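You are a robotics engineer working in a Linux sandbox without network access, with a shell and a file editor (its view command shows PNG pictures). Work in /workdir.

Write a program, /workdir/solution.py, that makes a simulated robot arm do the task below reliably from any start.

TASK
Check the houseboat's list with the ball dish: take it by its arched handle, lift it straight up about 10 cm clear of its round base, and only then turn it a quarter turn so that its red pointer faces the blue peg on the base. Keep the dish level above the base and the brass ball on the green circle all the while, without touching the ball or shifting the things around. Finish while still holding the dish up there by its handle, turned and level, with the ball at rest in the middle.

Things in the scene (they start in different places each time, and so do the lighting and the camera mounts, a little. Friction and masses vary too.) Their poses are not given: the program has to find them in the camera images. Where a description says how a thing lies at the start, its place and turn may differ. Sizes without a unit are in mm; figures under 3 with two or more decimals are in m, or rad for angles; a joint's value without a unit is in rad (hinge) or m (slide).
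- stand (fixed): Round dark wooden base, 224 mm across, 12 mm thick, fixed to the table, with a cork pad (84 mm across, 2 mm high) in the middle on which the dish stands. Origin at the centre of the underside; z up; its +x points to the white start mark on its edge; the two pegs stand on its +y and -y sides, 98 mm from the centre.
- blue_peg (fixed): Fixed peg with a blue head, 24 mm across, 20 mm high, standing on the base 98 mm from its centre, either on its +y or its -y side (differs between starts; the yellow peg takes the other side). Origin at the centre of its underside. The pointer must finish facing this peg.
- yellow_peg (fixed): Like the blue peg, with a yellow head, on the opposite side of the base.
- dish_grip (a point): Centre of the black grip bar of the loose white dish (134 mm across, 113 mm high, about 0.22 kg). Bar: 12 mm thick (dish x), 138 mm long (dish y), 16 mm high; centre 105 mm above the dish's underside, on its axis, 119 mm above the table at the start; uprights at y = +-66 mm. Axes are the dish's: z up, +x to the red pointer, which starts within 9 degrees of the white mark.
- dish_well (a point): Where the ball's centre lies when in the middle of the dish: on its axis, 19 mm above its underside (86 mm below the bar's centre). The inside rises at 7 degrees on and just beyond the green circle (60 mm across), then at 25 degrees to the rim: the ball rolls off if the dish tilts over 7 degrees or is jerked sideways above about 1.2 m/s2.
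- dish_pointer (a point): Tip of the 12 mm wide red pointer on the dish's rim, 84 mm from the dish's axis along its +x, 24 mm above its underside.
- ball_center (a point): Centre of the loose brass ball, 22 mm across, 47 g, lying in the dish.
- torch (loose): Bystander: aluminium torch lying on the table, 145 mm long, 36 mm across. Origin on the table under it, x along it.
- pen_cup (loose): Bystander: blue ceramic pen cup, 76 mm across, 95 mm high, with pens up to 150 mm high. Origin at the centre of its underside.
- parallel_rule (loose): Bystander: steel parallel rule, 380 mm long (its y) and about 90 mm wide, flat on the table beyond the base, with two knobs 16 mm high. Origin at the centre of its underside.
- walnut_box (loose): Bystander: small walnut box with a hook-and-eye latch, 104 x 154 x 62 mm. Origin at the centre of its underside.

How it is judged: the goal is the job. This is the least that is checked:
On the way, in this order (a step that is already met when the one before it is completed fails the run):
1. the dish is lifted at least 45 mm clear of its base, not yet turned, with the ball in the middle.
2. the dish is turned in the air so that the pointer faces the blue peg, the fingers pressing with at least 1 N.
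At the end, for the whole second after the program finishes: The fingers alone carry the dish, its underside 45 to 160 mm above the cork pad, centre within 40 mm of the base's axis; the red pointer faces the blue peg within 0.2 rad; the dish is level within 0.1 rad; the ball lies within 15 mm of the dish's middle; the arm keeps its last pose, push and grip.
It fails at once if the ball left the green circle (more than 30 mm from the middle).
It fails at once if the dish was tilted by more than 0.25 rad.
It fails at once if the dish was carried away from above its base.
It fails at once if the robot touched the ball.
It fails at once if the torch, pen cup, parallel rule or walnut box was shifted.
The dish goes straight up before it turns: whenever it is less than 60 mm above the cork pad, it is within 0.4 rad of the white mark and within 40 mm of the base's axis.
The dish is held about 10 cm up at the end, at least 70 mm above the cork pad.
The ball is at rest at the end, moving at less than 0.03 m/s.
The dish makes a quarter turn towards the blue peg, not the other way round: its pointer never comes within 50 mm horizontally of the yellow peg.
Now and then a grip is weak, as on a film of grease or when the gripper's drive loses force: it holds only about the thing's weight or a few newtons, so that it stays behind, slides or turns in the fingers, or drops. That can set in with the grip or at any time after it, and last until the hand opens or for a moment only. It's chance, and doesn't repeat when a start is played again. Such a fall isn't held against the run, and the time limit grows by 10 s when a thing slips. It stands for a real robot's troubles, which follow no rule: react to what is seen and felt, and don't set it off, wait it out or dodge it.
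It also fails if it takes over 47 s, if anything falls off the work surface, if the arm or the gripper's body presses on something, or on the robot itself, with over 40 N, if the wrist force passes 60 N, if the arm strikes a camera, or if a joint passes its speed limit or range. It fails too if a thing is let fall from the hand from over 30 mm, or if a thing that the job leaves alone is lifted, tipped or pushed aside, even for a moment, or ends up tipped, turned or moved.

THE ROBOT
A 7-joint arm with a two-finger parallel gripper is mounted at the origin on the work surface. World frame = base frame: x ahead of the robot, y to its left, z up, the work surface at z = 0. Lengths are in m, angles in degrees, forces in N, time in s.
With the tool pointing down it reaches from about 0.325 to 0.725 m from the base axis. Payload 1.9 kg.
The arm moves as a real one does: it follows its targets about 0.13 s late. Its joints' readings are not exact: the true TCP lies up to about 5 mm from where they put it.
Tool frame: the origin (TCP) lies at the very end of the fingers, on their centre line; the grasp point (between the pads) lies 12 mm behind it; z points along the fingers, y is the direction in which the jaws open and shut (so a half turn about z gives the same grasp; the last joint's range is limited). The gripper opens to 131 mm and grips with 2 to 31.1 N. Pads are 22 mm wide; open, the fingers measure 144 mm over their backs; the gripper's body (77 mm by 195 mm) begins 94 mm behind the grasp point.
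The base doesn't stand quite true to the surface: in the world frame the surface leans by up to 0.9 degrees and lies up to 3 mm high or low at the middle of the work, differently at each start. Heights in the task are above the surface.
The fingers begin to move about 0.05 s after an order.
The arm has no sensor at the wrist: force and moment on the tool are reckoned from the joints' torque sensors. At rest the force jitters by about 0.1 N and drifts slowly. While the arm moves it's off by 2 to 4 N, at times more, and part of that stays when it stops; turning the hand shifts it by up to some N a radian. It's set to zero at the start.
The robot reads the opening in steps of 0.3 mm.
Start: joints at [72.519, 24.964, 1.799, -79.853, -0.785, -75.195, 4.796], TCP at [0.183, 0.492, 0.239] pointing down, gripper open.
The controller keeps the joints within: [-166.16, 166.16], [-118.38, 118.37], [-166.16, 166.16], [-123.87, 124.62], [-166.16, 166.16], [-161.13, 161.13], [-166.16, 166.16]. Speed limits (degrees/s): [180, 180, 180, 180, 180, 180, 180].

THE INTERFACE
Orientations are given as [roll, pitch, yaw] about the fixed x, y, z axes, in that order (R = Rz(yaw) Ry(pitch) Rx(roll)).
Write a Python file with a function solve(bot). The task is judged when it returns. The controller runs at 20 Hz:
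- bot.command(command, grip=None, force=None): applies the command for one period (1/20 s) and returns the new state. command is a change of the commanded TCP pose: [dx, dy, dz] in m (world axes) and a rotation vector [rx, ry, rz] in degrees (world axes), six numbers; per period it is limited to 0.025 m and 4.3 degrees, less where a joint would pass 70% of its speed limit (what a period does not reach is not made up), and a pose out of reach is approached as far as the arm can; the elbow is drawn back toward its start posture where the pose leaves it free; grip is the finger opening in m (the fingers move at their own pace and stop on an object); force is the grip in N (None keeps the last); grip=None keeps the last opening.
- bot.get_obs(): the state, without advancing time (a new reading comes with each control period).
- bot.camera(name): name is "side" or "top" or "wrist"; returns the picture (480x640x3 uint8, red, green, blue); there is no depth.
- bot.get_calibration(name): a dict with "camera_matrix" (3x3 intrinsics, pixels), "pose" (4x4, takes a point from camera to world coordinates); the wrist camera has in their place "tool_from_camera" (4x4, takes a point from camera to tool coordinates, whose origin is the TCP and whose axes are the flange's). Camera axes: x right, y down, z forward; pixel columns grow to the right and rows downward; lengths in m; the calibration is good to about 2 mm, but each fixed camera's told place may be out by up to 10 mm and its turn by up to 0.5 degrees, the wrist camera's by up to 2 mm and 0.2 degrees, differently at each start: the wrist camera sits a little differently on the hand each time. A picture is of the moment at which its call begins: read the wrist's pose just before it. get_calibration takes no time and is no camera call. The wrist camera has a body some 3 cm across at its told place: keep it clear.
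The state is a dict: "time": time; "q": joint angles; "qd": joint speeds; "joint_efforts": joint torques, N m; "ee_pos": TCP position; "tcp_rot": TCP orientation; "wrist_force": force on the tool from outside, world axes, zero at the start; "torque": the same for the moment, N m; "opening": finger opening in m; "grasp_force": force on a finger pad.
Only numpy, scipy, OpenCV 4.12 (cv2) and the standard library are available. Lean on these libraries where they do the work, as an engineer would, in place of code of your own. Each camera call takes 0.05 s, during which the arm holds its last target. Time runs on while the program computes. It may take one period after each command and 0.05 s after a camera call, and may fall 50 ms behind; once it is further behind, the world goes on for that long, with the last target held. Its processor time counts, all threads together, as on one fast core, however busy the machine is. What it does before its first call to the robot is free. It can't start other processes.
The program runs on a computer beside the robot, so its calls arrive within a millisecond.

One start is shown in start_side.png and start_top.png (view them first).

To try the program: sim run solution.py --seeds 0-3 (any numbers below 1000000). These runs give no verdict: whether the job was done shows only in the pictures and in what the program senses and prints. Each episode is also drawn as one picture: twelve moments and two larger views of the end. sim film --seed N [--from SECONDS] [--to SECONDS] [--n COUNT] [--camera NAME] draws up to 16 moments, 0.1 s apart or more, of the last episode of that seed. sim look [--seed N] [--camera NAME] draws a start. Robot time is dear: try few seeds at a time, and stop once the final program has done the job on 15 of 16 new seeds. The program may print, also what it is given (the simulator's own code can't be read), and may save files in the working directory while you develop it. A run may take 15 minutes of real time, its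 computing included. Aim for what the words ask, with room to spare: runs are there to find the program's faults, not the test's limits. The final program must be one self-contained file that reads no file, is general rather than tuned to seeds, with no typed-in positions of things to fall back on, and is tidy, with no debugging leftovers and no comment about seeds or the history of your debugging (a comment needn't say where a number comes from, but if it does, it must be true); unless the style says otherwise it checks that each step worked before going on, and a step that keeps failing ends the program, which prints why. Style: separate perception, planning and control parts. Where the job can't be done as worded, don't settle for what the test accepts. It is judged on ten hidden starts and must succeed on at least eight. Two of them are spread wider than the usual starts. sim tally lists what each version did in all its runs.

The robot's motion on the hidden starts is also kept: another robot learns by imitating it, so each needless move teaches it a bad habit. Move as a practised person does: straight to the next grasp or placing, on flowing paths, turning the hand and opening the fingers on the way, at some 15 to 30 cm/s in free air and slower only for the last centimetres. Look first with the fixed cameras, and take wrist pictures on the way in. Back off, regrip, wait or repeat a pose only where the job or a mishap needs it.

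View /workdir/start_side.png

View /workdir/start_top.png

```bash
cd /workdir; ls -la; sim --help; sim run --help; sim look --help; nproc
```

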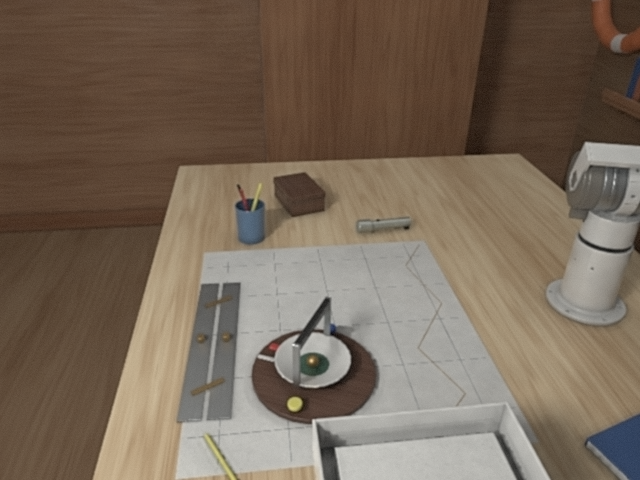

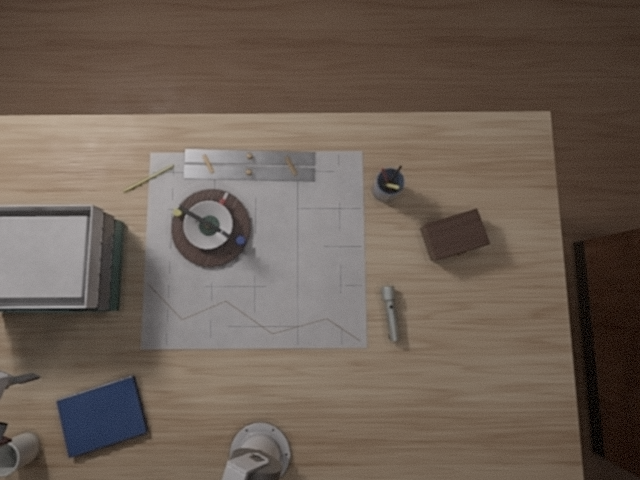

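```text
total 796
drwxr-xr-x  3 agent agent   4096 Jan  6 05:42 .
drwxr-xr-x 23 root  root    4096 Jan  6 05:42 ..
drwxr-xr-x  2 agent agent   4096 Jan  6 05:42 pics
-rw-r--r--  1 agent agent 389950 Jan  1  1970 start_side.png
-rw-r--r--  1 agent agent 406753 Jan  1  1970 start_top.png
usage: sim [-h] {run,look,film,tally} ...

positional arguments:
  {run,look,film,tally}

options:
  -h, --help            show this help message and exit
usage: sim run [-h] [--seeds SEEDS] [--film] program

positional arguments:
  program

options:
  -h, --help     show this help message and exit
  --seeds SEEDS
  --film
usage: sim look [-h] [--seed SEED] [--camera CAMERA]

options:
  -h, --help       show this help message and exit
  --seed SEED
  --camera CAMERA
4
```

```bash
cd /workdir; cat > probe.py <<'E'
import numpy as np, cv2, pickle, time
def solve(bot):
    o=bot.get_obs(); d={'obs':o}
    for n in ('side','top','wrist'):
        d[n]=(bot.camera(n),bot.get_calibration(n))
    import os
    k=len([f for f in os.listdir('/workdir/data') if f.startswith('p')])
    pickle.dump(d,open(f'/workdir/data/p{k}.pkl','wb'))
    if k==0:
        print(o)
        for n in ('side','top','wrist'): print(n,d[n][1])
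E
mkdir -p data; sim run probe.py --seeds 0-0; ls pics data; for s in 1 2 3; do sim look --seed $s; done; sim tally
```

```text
seed 0: ran (1.45 s)
  peaks (forces smoothed over 0.04 s; joint_speed as a share of its limit): {'wrist_N': 0.12, 'joint_speed': 0.0}
  printed:
    {'time': 0.0, 'q': array([ 72.51993076,  25.49245699,   1.87983666, -79.8617757 ,
            -0.67783446, -75.19499114,   4.7967813 ]), 'qd': array([-0.1702266 , -0.27369857, -0.15539631,  0.19839716, -0.07416162,
            0.2796803 ,  0.01959013]), 'joint_efforts': array([-1.56261614e-01, -2.46168096e+01, -1.64332227e+00,  9.64673350e+00,
           -6.48038353e-01, -5.70940120e-03,  4.23044257e-02]), 'ee_pos': array([0.1820263 , 0.49194594, 0.23346764]), 'tcp_rot': array([-179.89006941,    0.54684032,   69.60067328]), 'wrist_force': array([0., 0., 0.]), 'torque': array([-0.00254341, -0.00164517, -0.00382569]), 'grasp_force': 0.0, 'opening': 0.131246}
    side {'camera_matrix': array([[525.27129774,   0.        , 320.07135823],
           [  0.        , 525.27129774, 232.90096058],
           [  0.        ,   0.        ,   1.        ]]), 'pose': array([[-9.93968189e-01,  5.62145963e-02, -9.41655869e-02,
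             6.69420488e-01],
           [ 1.09666509e-01,  5.14993612e-01, -8.50149890e-01,
             8.27410180e-01],
           [ 7.03842858e-04, -8.55348758e-01, -5.18052127e-01,
             6.91605840e-01],
           [ 0.00000000e+00,  0.00000000e+00,  0.00000000e+00,
             1.00000000e+00]])}
    top {'camera_matrix': array([[435.05282761,   0.        , 313.72823007],
           [  0.        , 435.05282761, 234.5425636 ],
           [  0.        ,   0.        ,   1.        ]]), 'pose': array([[ 0.00811941, -0.98823245,  0.1527439 ,  0.381953  ],
           [-0.99993234, -0.00675135,  0.00947308, -0.16530308],
           [-0.00833038, -0.15281049, -0.9882204 ,  1.24119127],
           [ 0.        ,  0.        ,  0.        ,  1.        ]])}
    wrist {'camera_matrix': array([[457.83604494,   0.        , 317.39587208],
           [  0.        , 457.83604494, 234.99825508],
           [  0.        ,   0.        ,   1.        ]]), 'tool_from_camera': array([[ 6.72690622e-04, -9.65966962e-01, -2.58664602e-01,
             7.65614297e-02],
           [ 9.99999727e-01,  7.28642987e-04, -1.20444058e-04,
             1.40909241e-02],
           [ 3.04819129e-04, -2.58664451e-01,  9.65967188e-01,
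            -1.78719898e-01],
           [ 0.00000000e+00,  0.00000000e+00,  0.00000000e+00,
             1.00000000e+00]])}
1 run
data:
p0.pkl

pics:
picture: /workdir/pics/look_1.png
picture: /workdir/pics/look_2.png
picture: /workdir/pics/look_3.png
version 1, probe.py: 1 runs, on seeds 0; peak wrist force 0 N, highest fall 0 mm, largest shift of a thing to be left alone 0 mm
The program as it stands hasn't run.
```

View /workdir/pics/look_1.png

View /workdir/pics/look_2.png

View /workdir/pics/look_3.png

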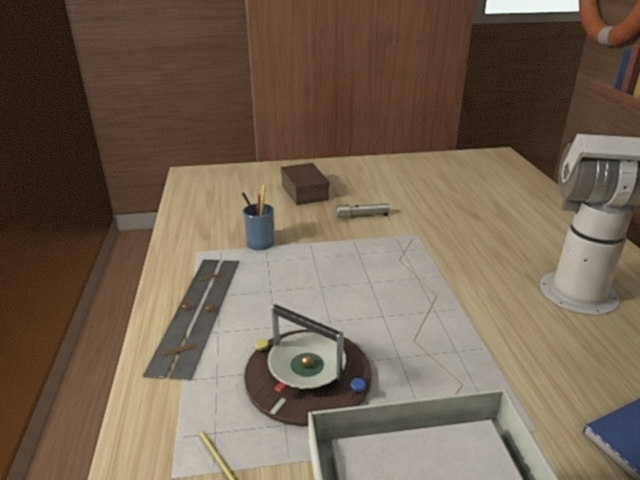

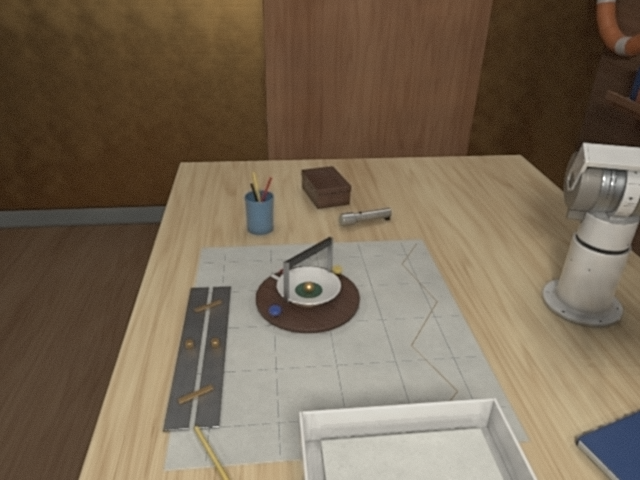

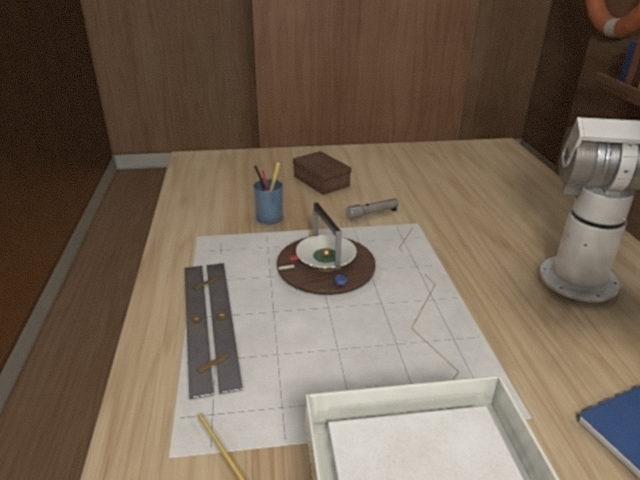

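```bash
cd /workdir; sed -i "s/k=len.*/k=int(abs(d['top'][1]['pose'][0,3])*1e6)/" probe.py; sim run probe.py --seeds 1-7 | tail -8; ls data; cat > v.py <<'E'
import pickle,glob,cv2,numpy as np,os
fs=sorted(glob.glob('data/p*.pkl'),key=os.path.getmtime)
D=[pickle.load(open(f,'rb')) for f in fs]
for n in ('top','side'):
    ims=[d[n][0] for d in D]
    cv2.imwrite(f'pics/all_{n}.png',np.vstack([np.hstack(ims[i:i+3] + [ims[0]*0]*(3-len(ims[i:i+3]))) for i in (0,3,6)])[:,:,::-1])
cv2.imwrite('pics/w.png',D[0]['wrist'][0][:,:,::-1])
for d in D: print(d['obs']['ee_pos'],d['obs']['tcp_rot'],d['top'][1]['pose'][:3,3],d['side'][1]['pose'][:3,3])
E
python3 v.py
```

View /workdir/pics/all_top.png

View /workdir/pics/all_side.png

View /workdir/pics/w.png

```text
  peaks (forces smoothed over 0.04 s; joint_speed as a share of its limit): {'wrist_N': 0.13, 'joint_speed': 0.0}
seed 5: ran (1.45 s)
  peaks (forces smoothed over 0.04 s; joint_speed as a share of its limit): {'wrist_N': 0.17, 'joint_speed': 0.0}
seed 6: ran (1.45 s)
  peaks (forces smoothed over 0.04 s; joint_speed as a share of its limit): {'wrist_N': 0.05, 'joint_speed': 0.0}
seed 7: ran (1.45 s)
  peaks (forces smoothed over 0.04 s; joint_speed as a share of its limit): {'wrist_N': 0.17, 'joint_speed': 0.0}
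7 run
p0.pkl
p351274.pkl
p374131.pkl
p382305.pkl
p385034.pkl
p387156.pkl
p391168.pkl
p404493.pkl
[0.1820263  0.49194594 0.23346764] [-179.89006941    0.54684032   69.60067328] [ 0.381953   -0.16530308  1.24119127] [0.66942049 0.82741018 0.69160584]
[0.18151154 0.4893581  0.23142751] [-179.9260294     0.8890504    69.58308883] [ 0.3871569  -0.17200123  1.25021243] [0.67648591 0.84456913 0.67926153]
[0.18205033 0.49192946 0.23344749] [-179.8920644     0.54967383   69.59965906] [ 0.37413103 -0.17604859  1.22169706] [0.67011197 0.83635418 0.69591216]
[0.18191192 0.49195329 0.23352405] [-179.88808085    0.54656914   69.61280911] [ 0.39116893 -0.13175436  1.21929516] [0.69422278 0.8307246  0.67450357]
[0.18195725 0.49196455 0.2335352 ] [-179.88859141    0.54182994   69.60957619] [ 0.40449329 -0.15922514  1.2437282 ] [0.66813511 0.84206237 0.67473401]
[0.18128123 0.48943208 0.23139885] [-179.91944209    0.89501212   69.60980545] [ 0.38230545 -0.17108857  1.24716356] [0.67377594 0.8202684  0.70924116]
[0.1820642  0.49240715 0.23831743] [-1.79861165e+02  1.70093518e-02  6.96122554e+01] [ 0.38503458 -0.15229419  1.22207093] [0.676319   0.85886955 0.67429535]
[0.18139509 0.48941047 0.23138796] [-179.92256301    0.89201134   69.59706026] [ 0.35127487 -0.17060788  1.22660354] [0.65609156 0.8211147  0.69104092]
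```

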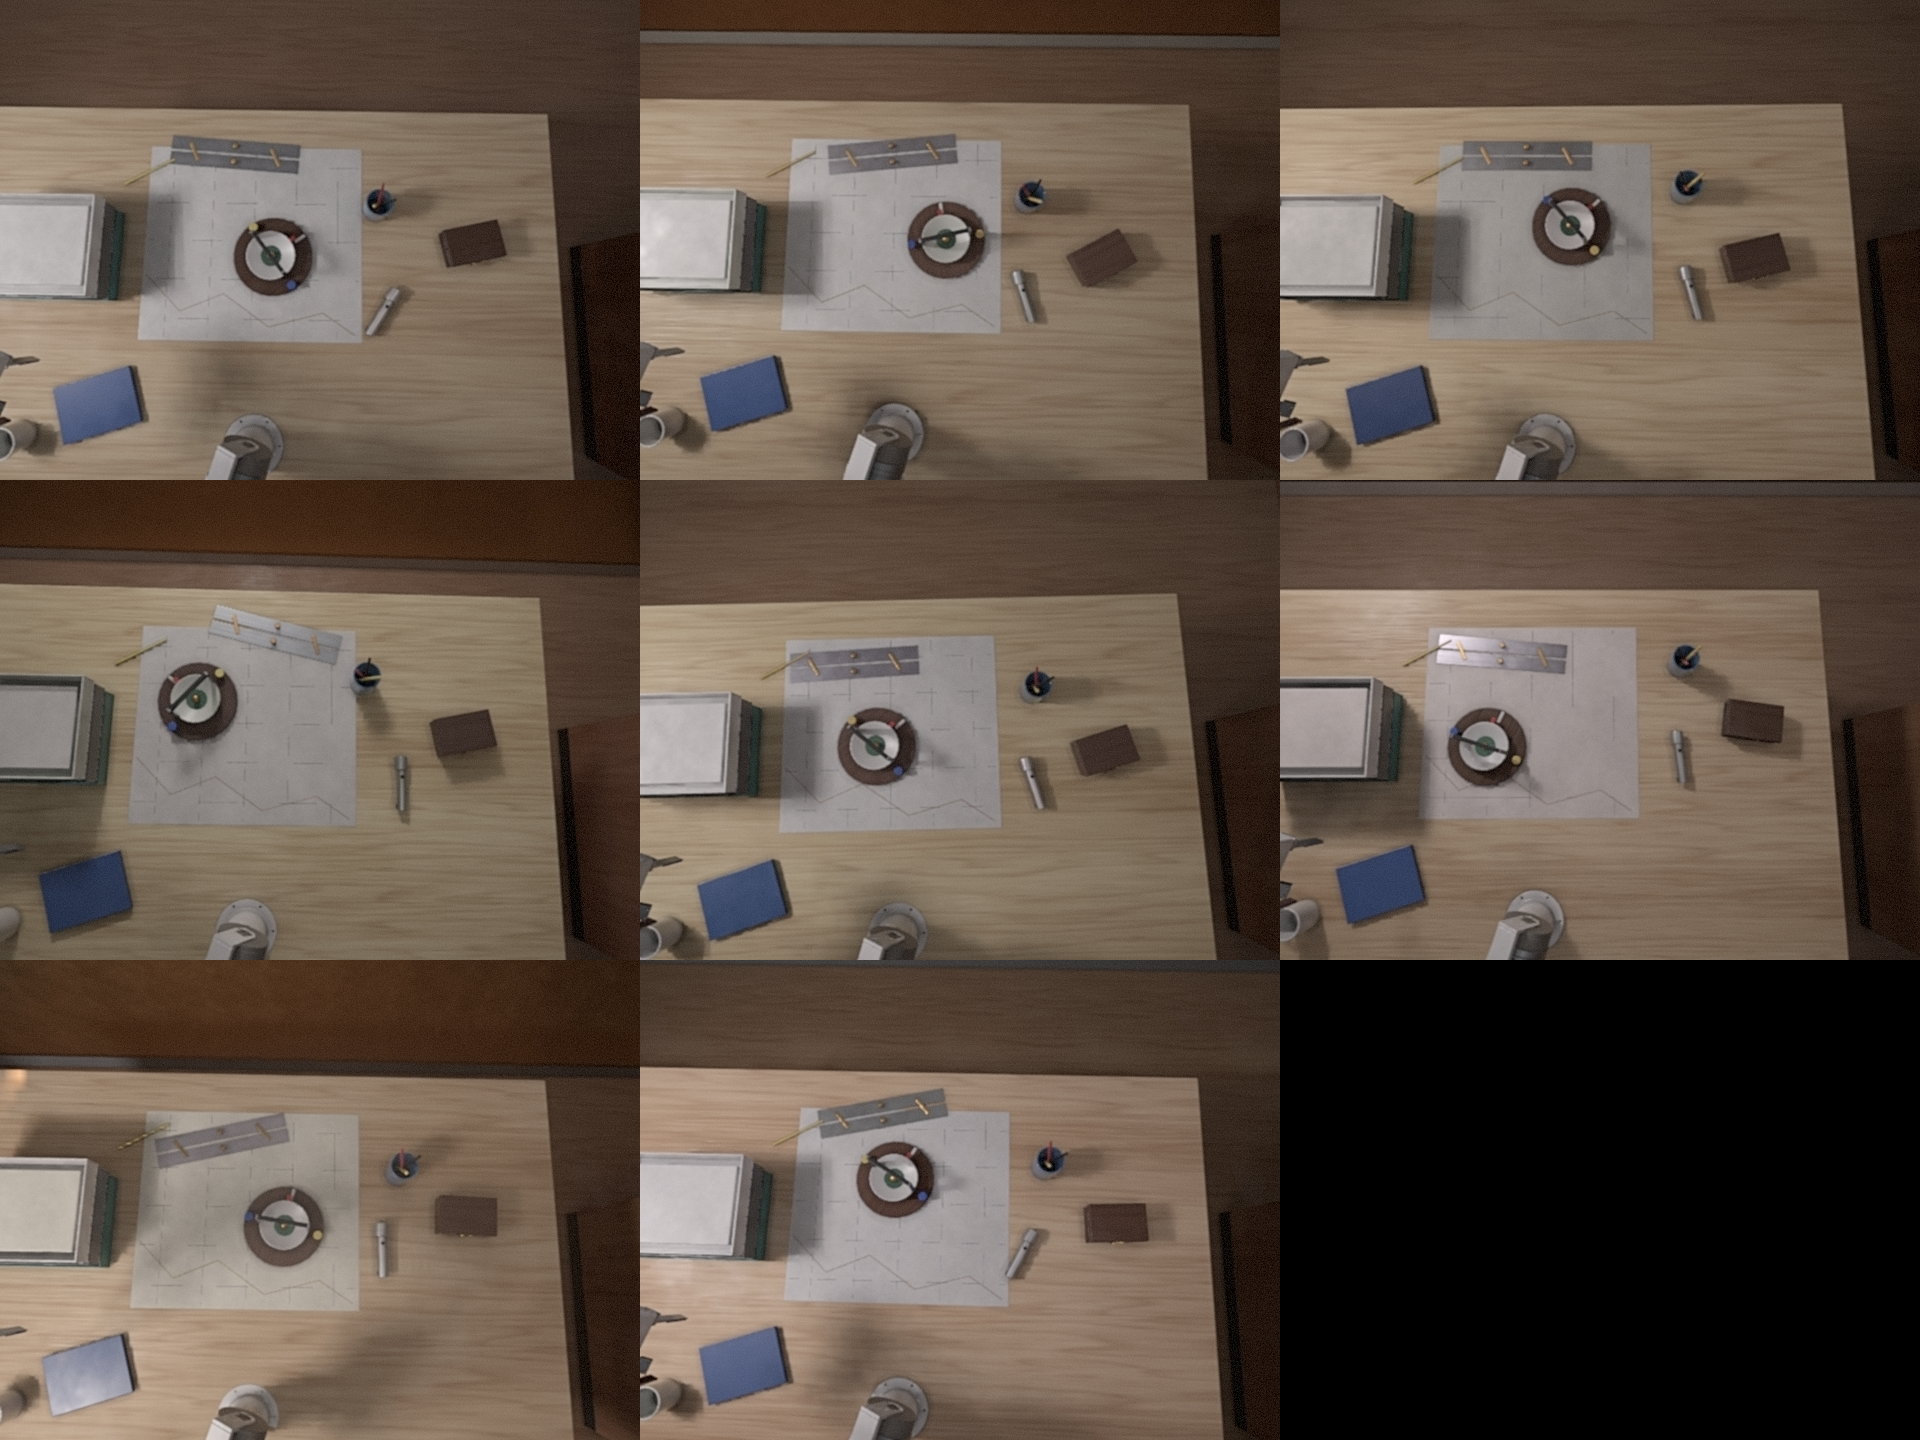

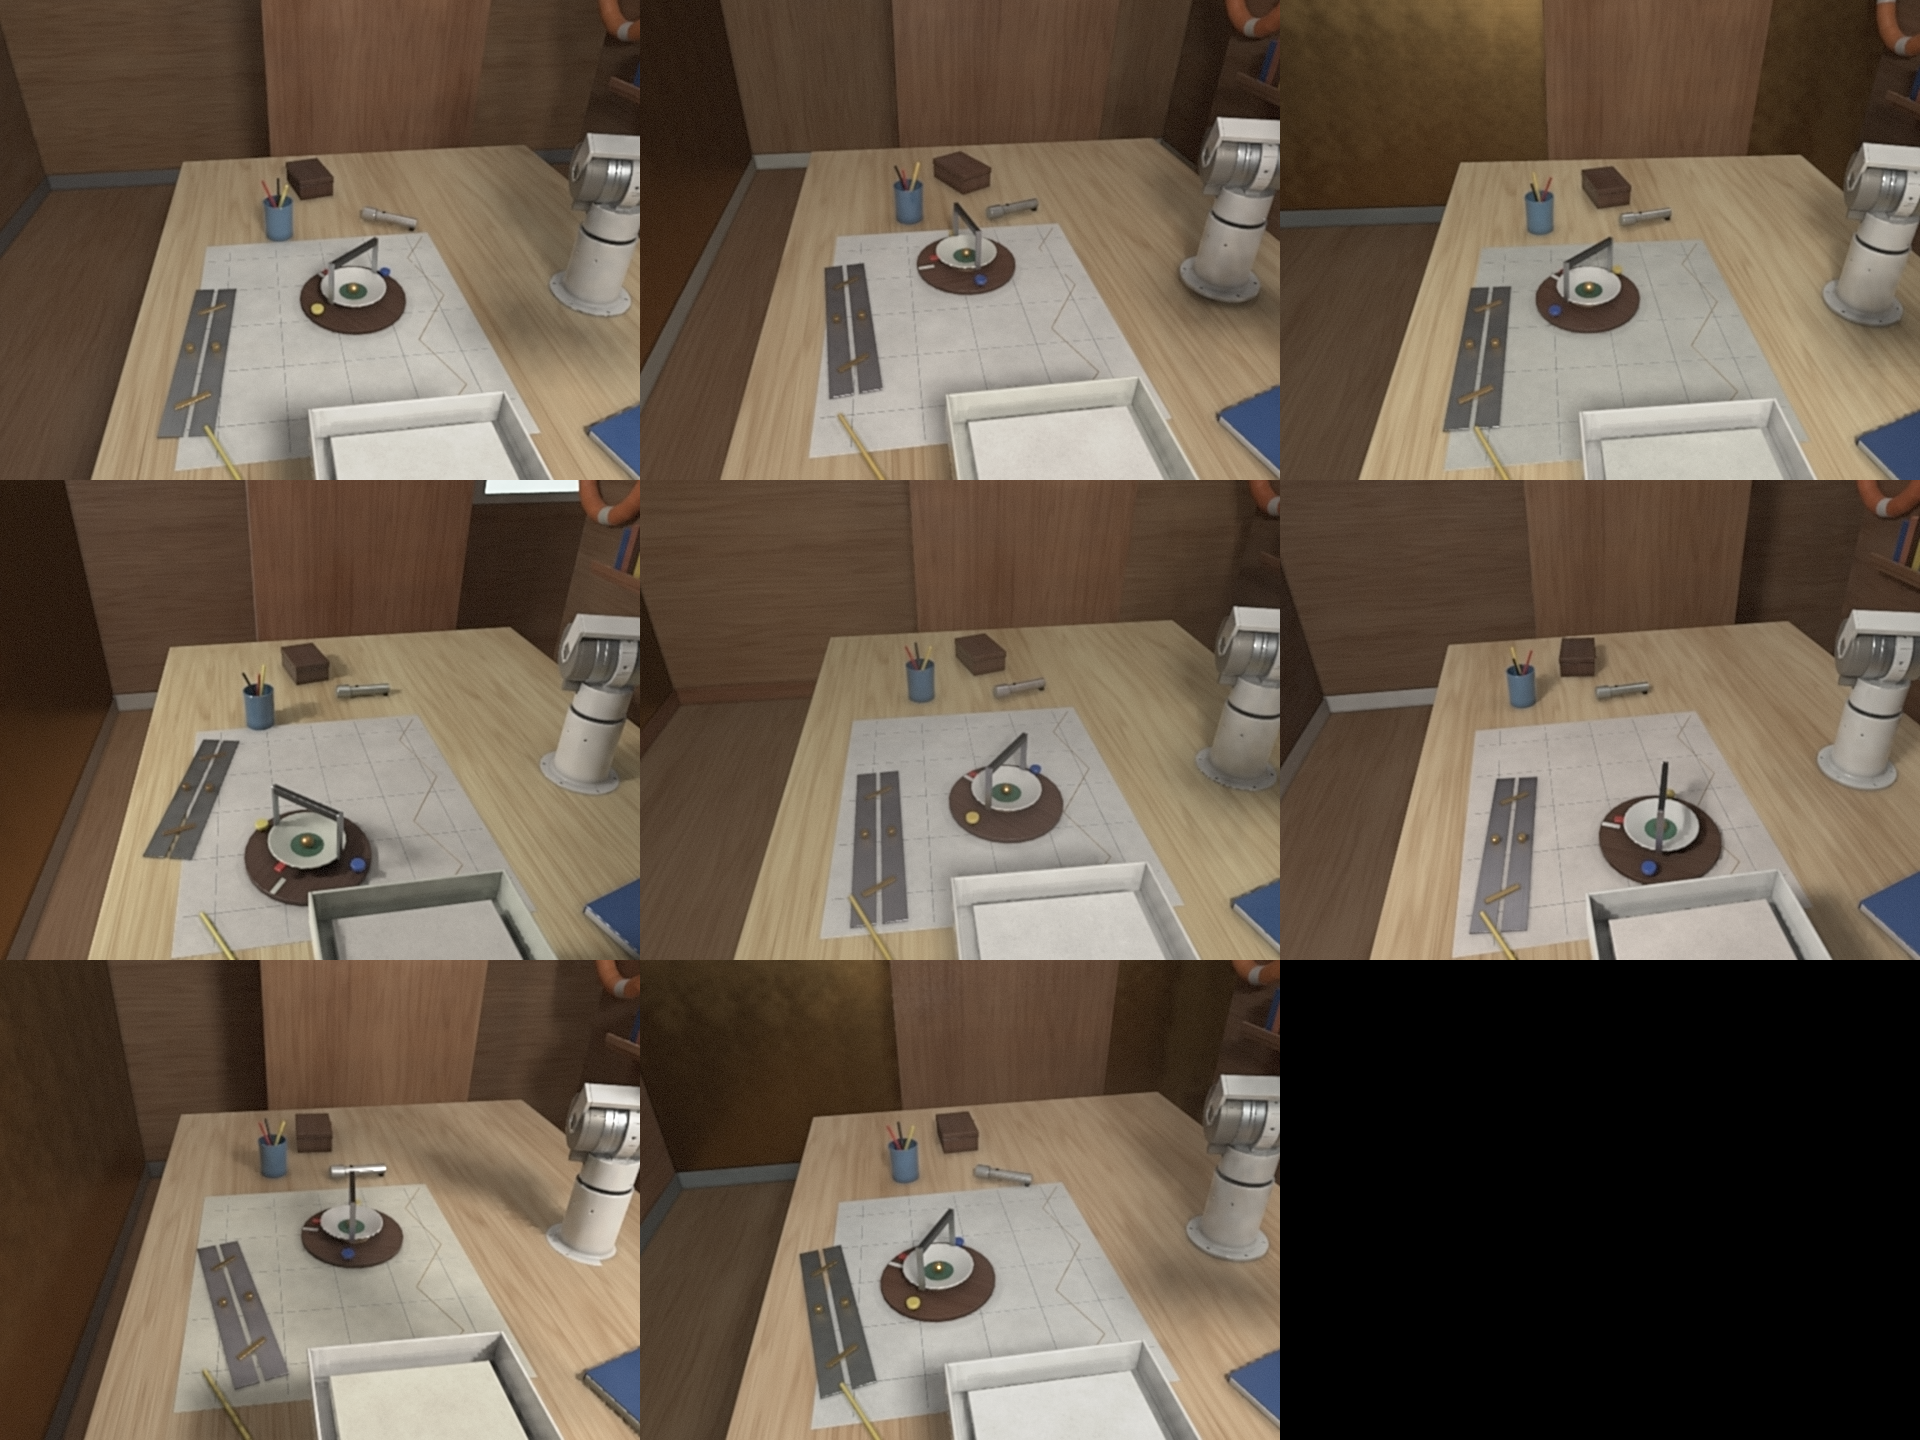

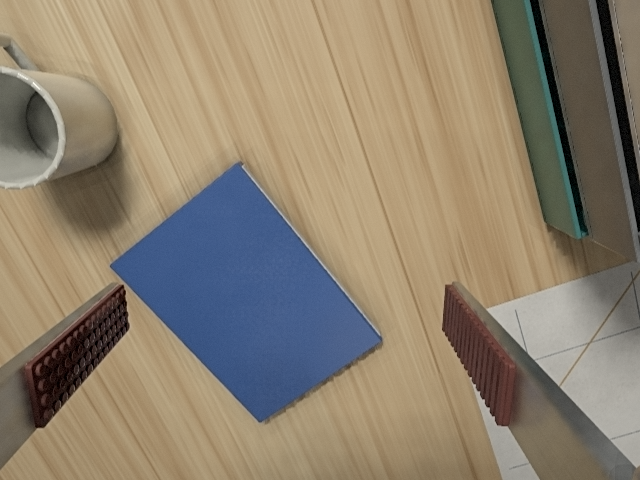

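```bash
cd /workdir; cat > v2.py <<'E'
import pickle,glob,cv2,numpy as np,os
fs=sorted(glob.glob('data/p*.pkl'),key=os.path.getmtime)
D=[pickle.load(open(f,'rb')) for f in fs]
def P(c): return c['camera_matrix']@np.linalg.inv(c['pose'])[:3]
d=D[0]
for a,b in [((97,194),(309,409)),((88,297),(502,394)),((270,256),(353,288)),((291,285),(384,272)),((253,227),(317,309))]:
    X=cv2.triangulatePoints(P(d['top'][1]),P(d['side'][1]),np.array(a,float),np.array(b,float)); print((X[:3]/X[3]).ravel())
C=[(270,256),(306,239),(290,226),(197,219),(236,265),(206,265),(283,265),(254,219)]
out=[cv2.resize(d['top'][0][y-50:y+50,x-50:x+50],None,fx=4,fy=4,interpolation=cv2.INTER_CUBIC) for d,(x,y) in zip(D,C)]
s=cv2.resize(D[3]['side'][0][290:440,210:410],None,fx=4,fy=4,interpolation=cv2.INTER_CUBIC)
s2=cv2.resize(D[5]['side'][0][270:420,280:480],None,fx=4,fy=4,interpolation=cv2.INTER_CUBIC)
cv2.imwrite('pics/z.png',np.vstack([np.hstack(out[:4]),np.hstack(out[4:]),np.hstack([s,s2])])[:,:,::-1])
c=d['wrist'][1];T=c['tool_from_camera'];K=c['camera_matrix']
for uv,y in [((122,284),-.0656),((129,327),-.0656),((27,367),-.0656),((40,427),-.0656),((446,284),.0656),((443,328),.0656),((511,364),.0656),((500,424),.0656)]:
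    r=T[:3,:3]@np.linalg.solve(K,[*uv,1]); print(T[:3,3]+r*(y-T[1,3])/r[1])
for d in D: print(d['wrist'][1]['tool_from_camera'][:3,3], d['wrist'][1]['camera_matrix'][[0,0,1],[0,2,2]],d['obs']['q'].round(2))
E
python3 v2.py
```

View /workdir/pics/z.png

```text
[0.6391584  0.39258482 0.17850341]
[0.38968601 0.39373551 0.17441077]
[ 0.50636494 -0.03159263  0.03037329]
[ 0.42710346 -0.09130256  0.022461  ]
[0.5878348  0.01964989 0.02409189]
[ 0.00891039 -0.0656     -0.00356035]
[-0.01118363 -0.0656     -0.00172683]
[ 0.00900828 -0.0656     -0.06673398]
[-0.01082207 -0.0656     -0.06592537]
[ 0.01019511  0.0656     -0.00662108]
[-0.0088019   0.0656     -0.00722216]
[ 0.01194805  0.0656     -0.06994029]
[-0.00827054  0.0656     -0.06779326]
[ 0.07656143  0.01409092 -0.1787199 ] [457.83604494 317.39587208 234.99825508] [ 72.52  25.49   1.88 -79.86  -0.68 -75.19   4.8 ]
[ 0.07656151  0.01409181 -0.17871948] [457.83604494 317.39587208 234.99825508] [ 72.51  25.49   1.87 -80.21  -0.68 -75.19   4.8 ]
[ 0.07656239  0.01409382 -0.17871905] [457.83604494 317.39587208 234.99825508] [ 72.52  25.49   1.88 -79.86  -0.68 -75.2    4.8 ]
[ 0.07656133  0.01409186 -0.17871931] [457.83604494 317.39587208 234.99825508] [ 72.53  25.49   1.88 -79.86  -0.68 -75.2    4.8 ]
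[ 0.07656104  0.01409158 -0.17871923] [457.83604494 317.39587208 234.99825508] [ 72.53  25.49   1.88 -79.86  -0.68 -75.2    4.79]
[ 0.07656243  0.01409326 -0.1787194 ] [457.83604494 317.39587208 234.99825508] [ 72.52  25.49   1.88 -80.21  -0.68 -75.19   4.79]
[ 0.07656127  0.01409176 -0.17871932] [457.83604494 317.39587208 234.99825508] [ 72.53  24.96   1.88 -79.86  -0.68 -75.2    4.8 ]
[ 0.07656051  0.01409215 -0.17871852] [457.83604494 317.39587208 234.99825508] [ 72.51  25.5    1.88 -80.21  -0.68 -75.19   4.8 ]
```

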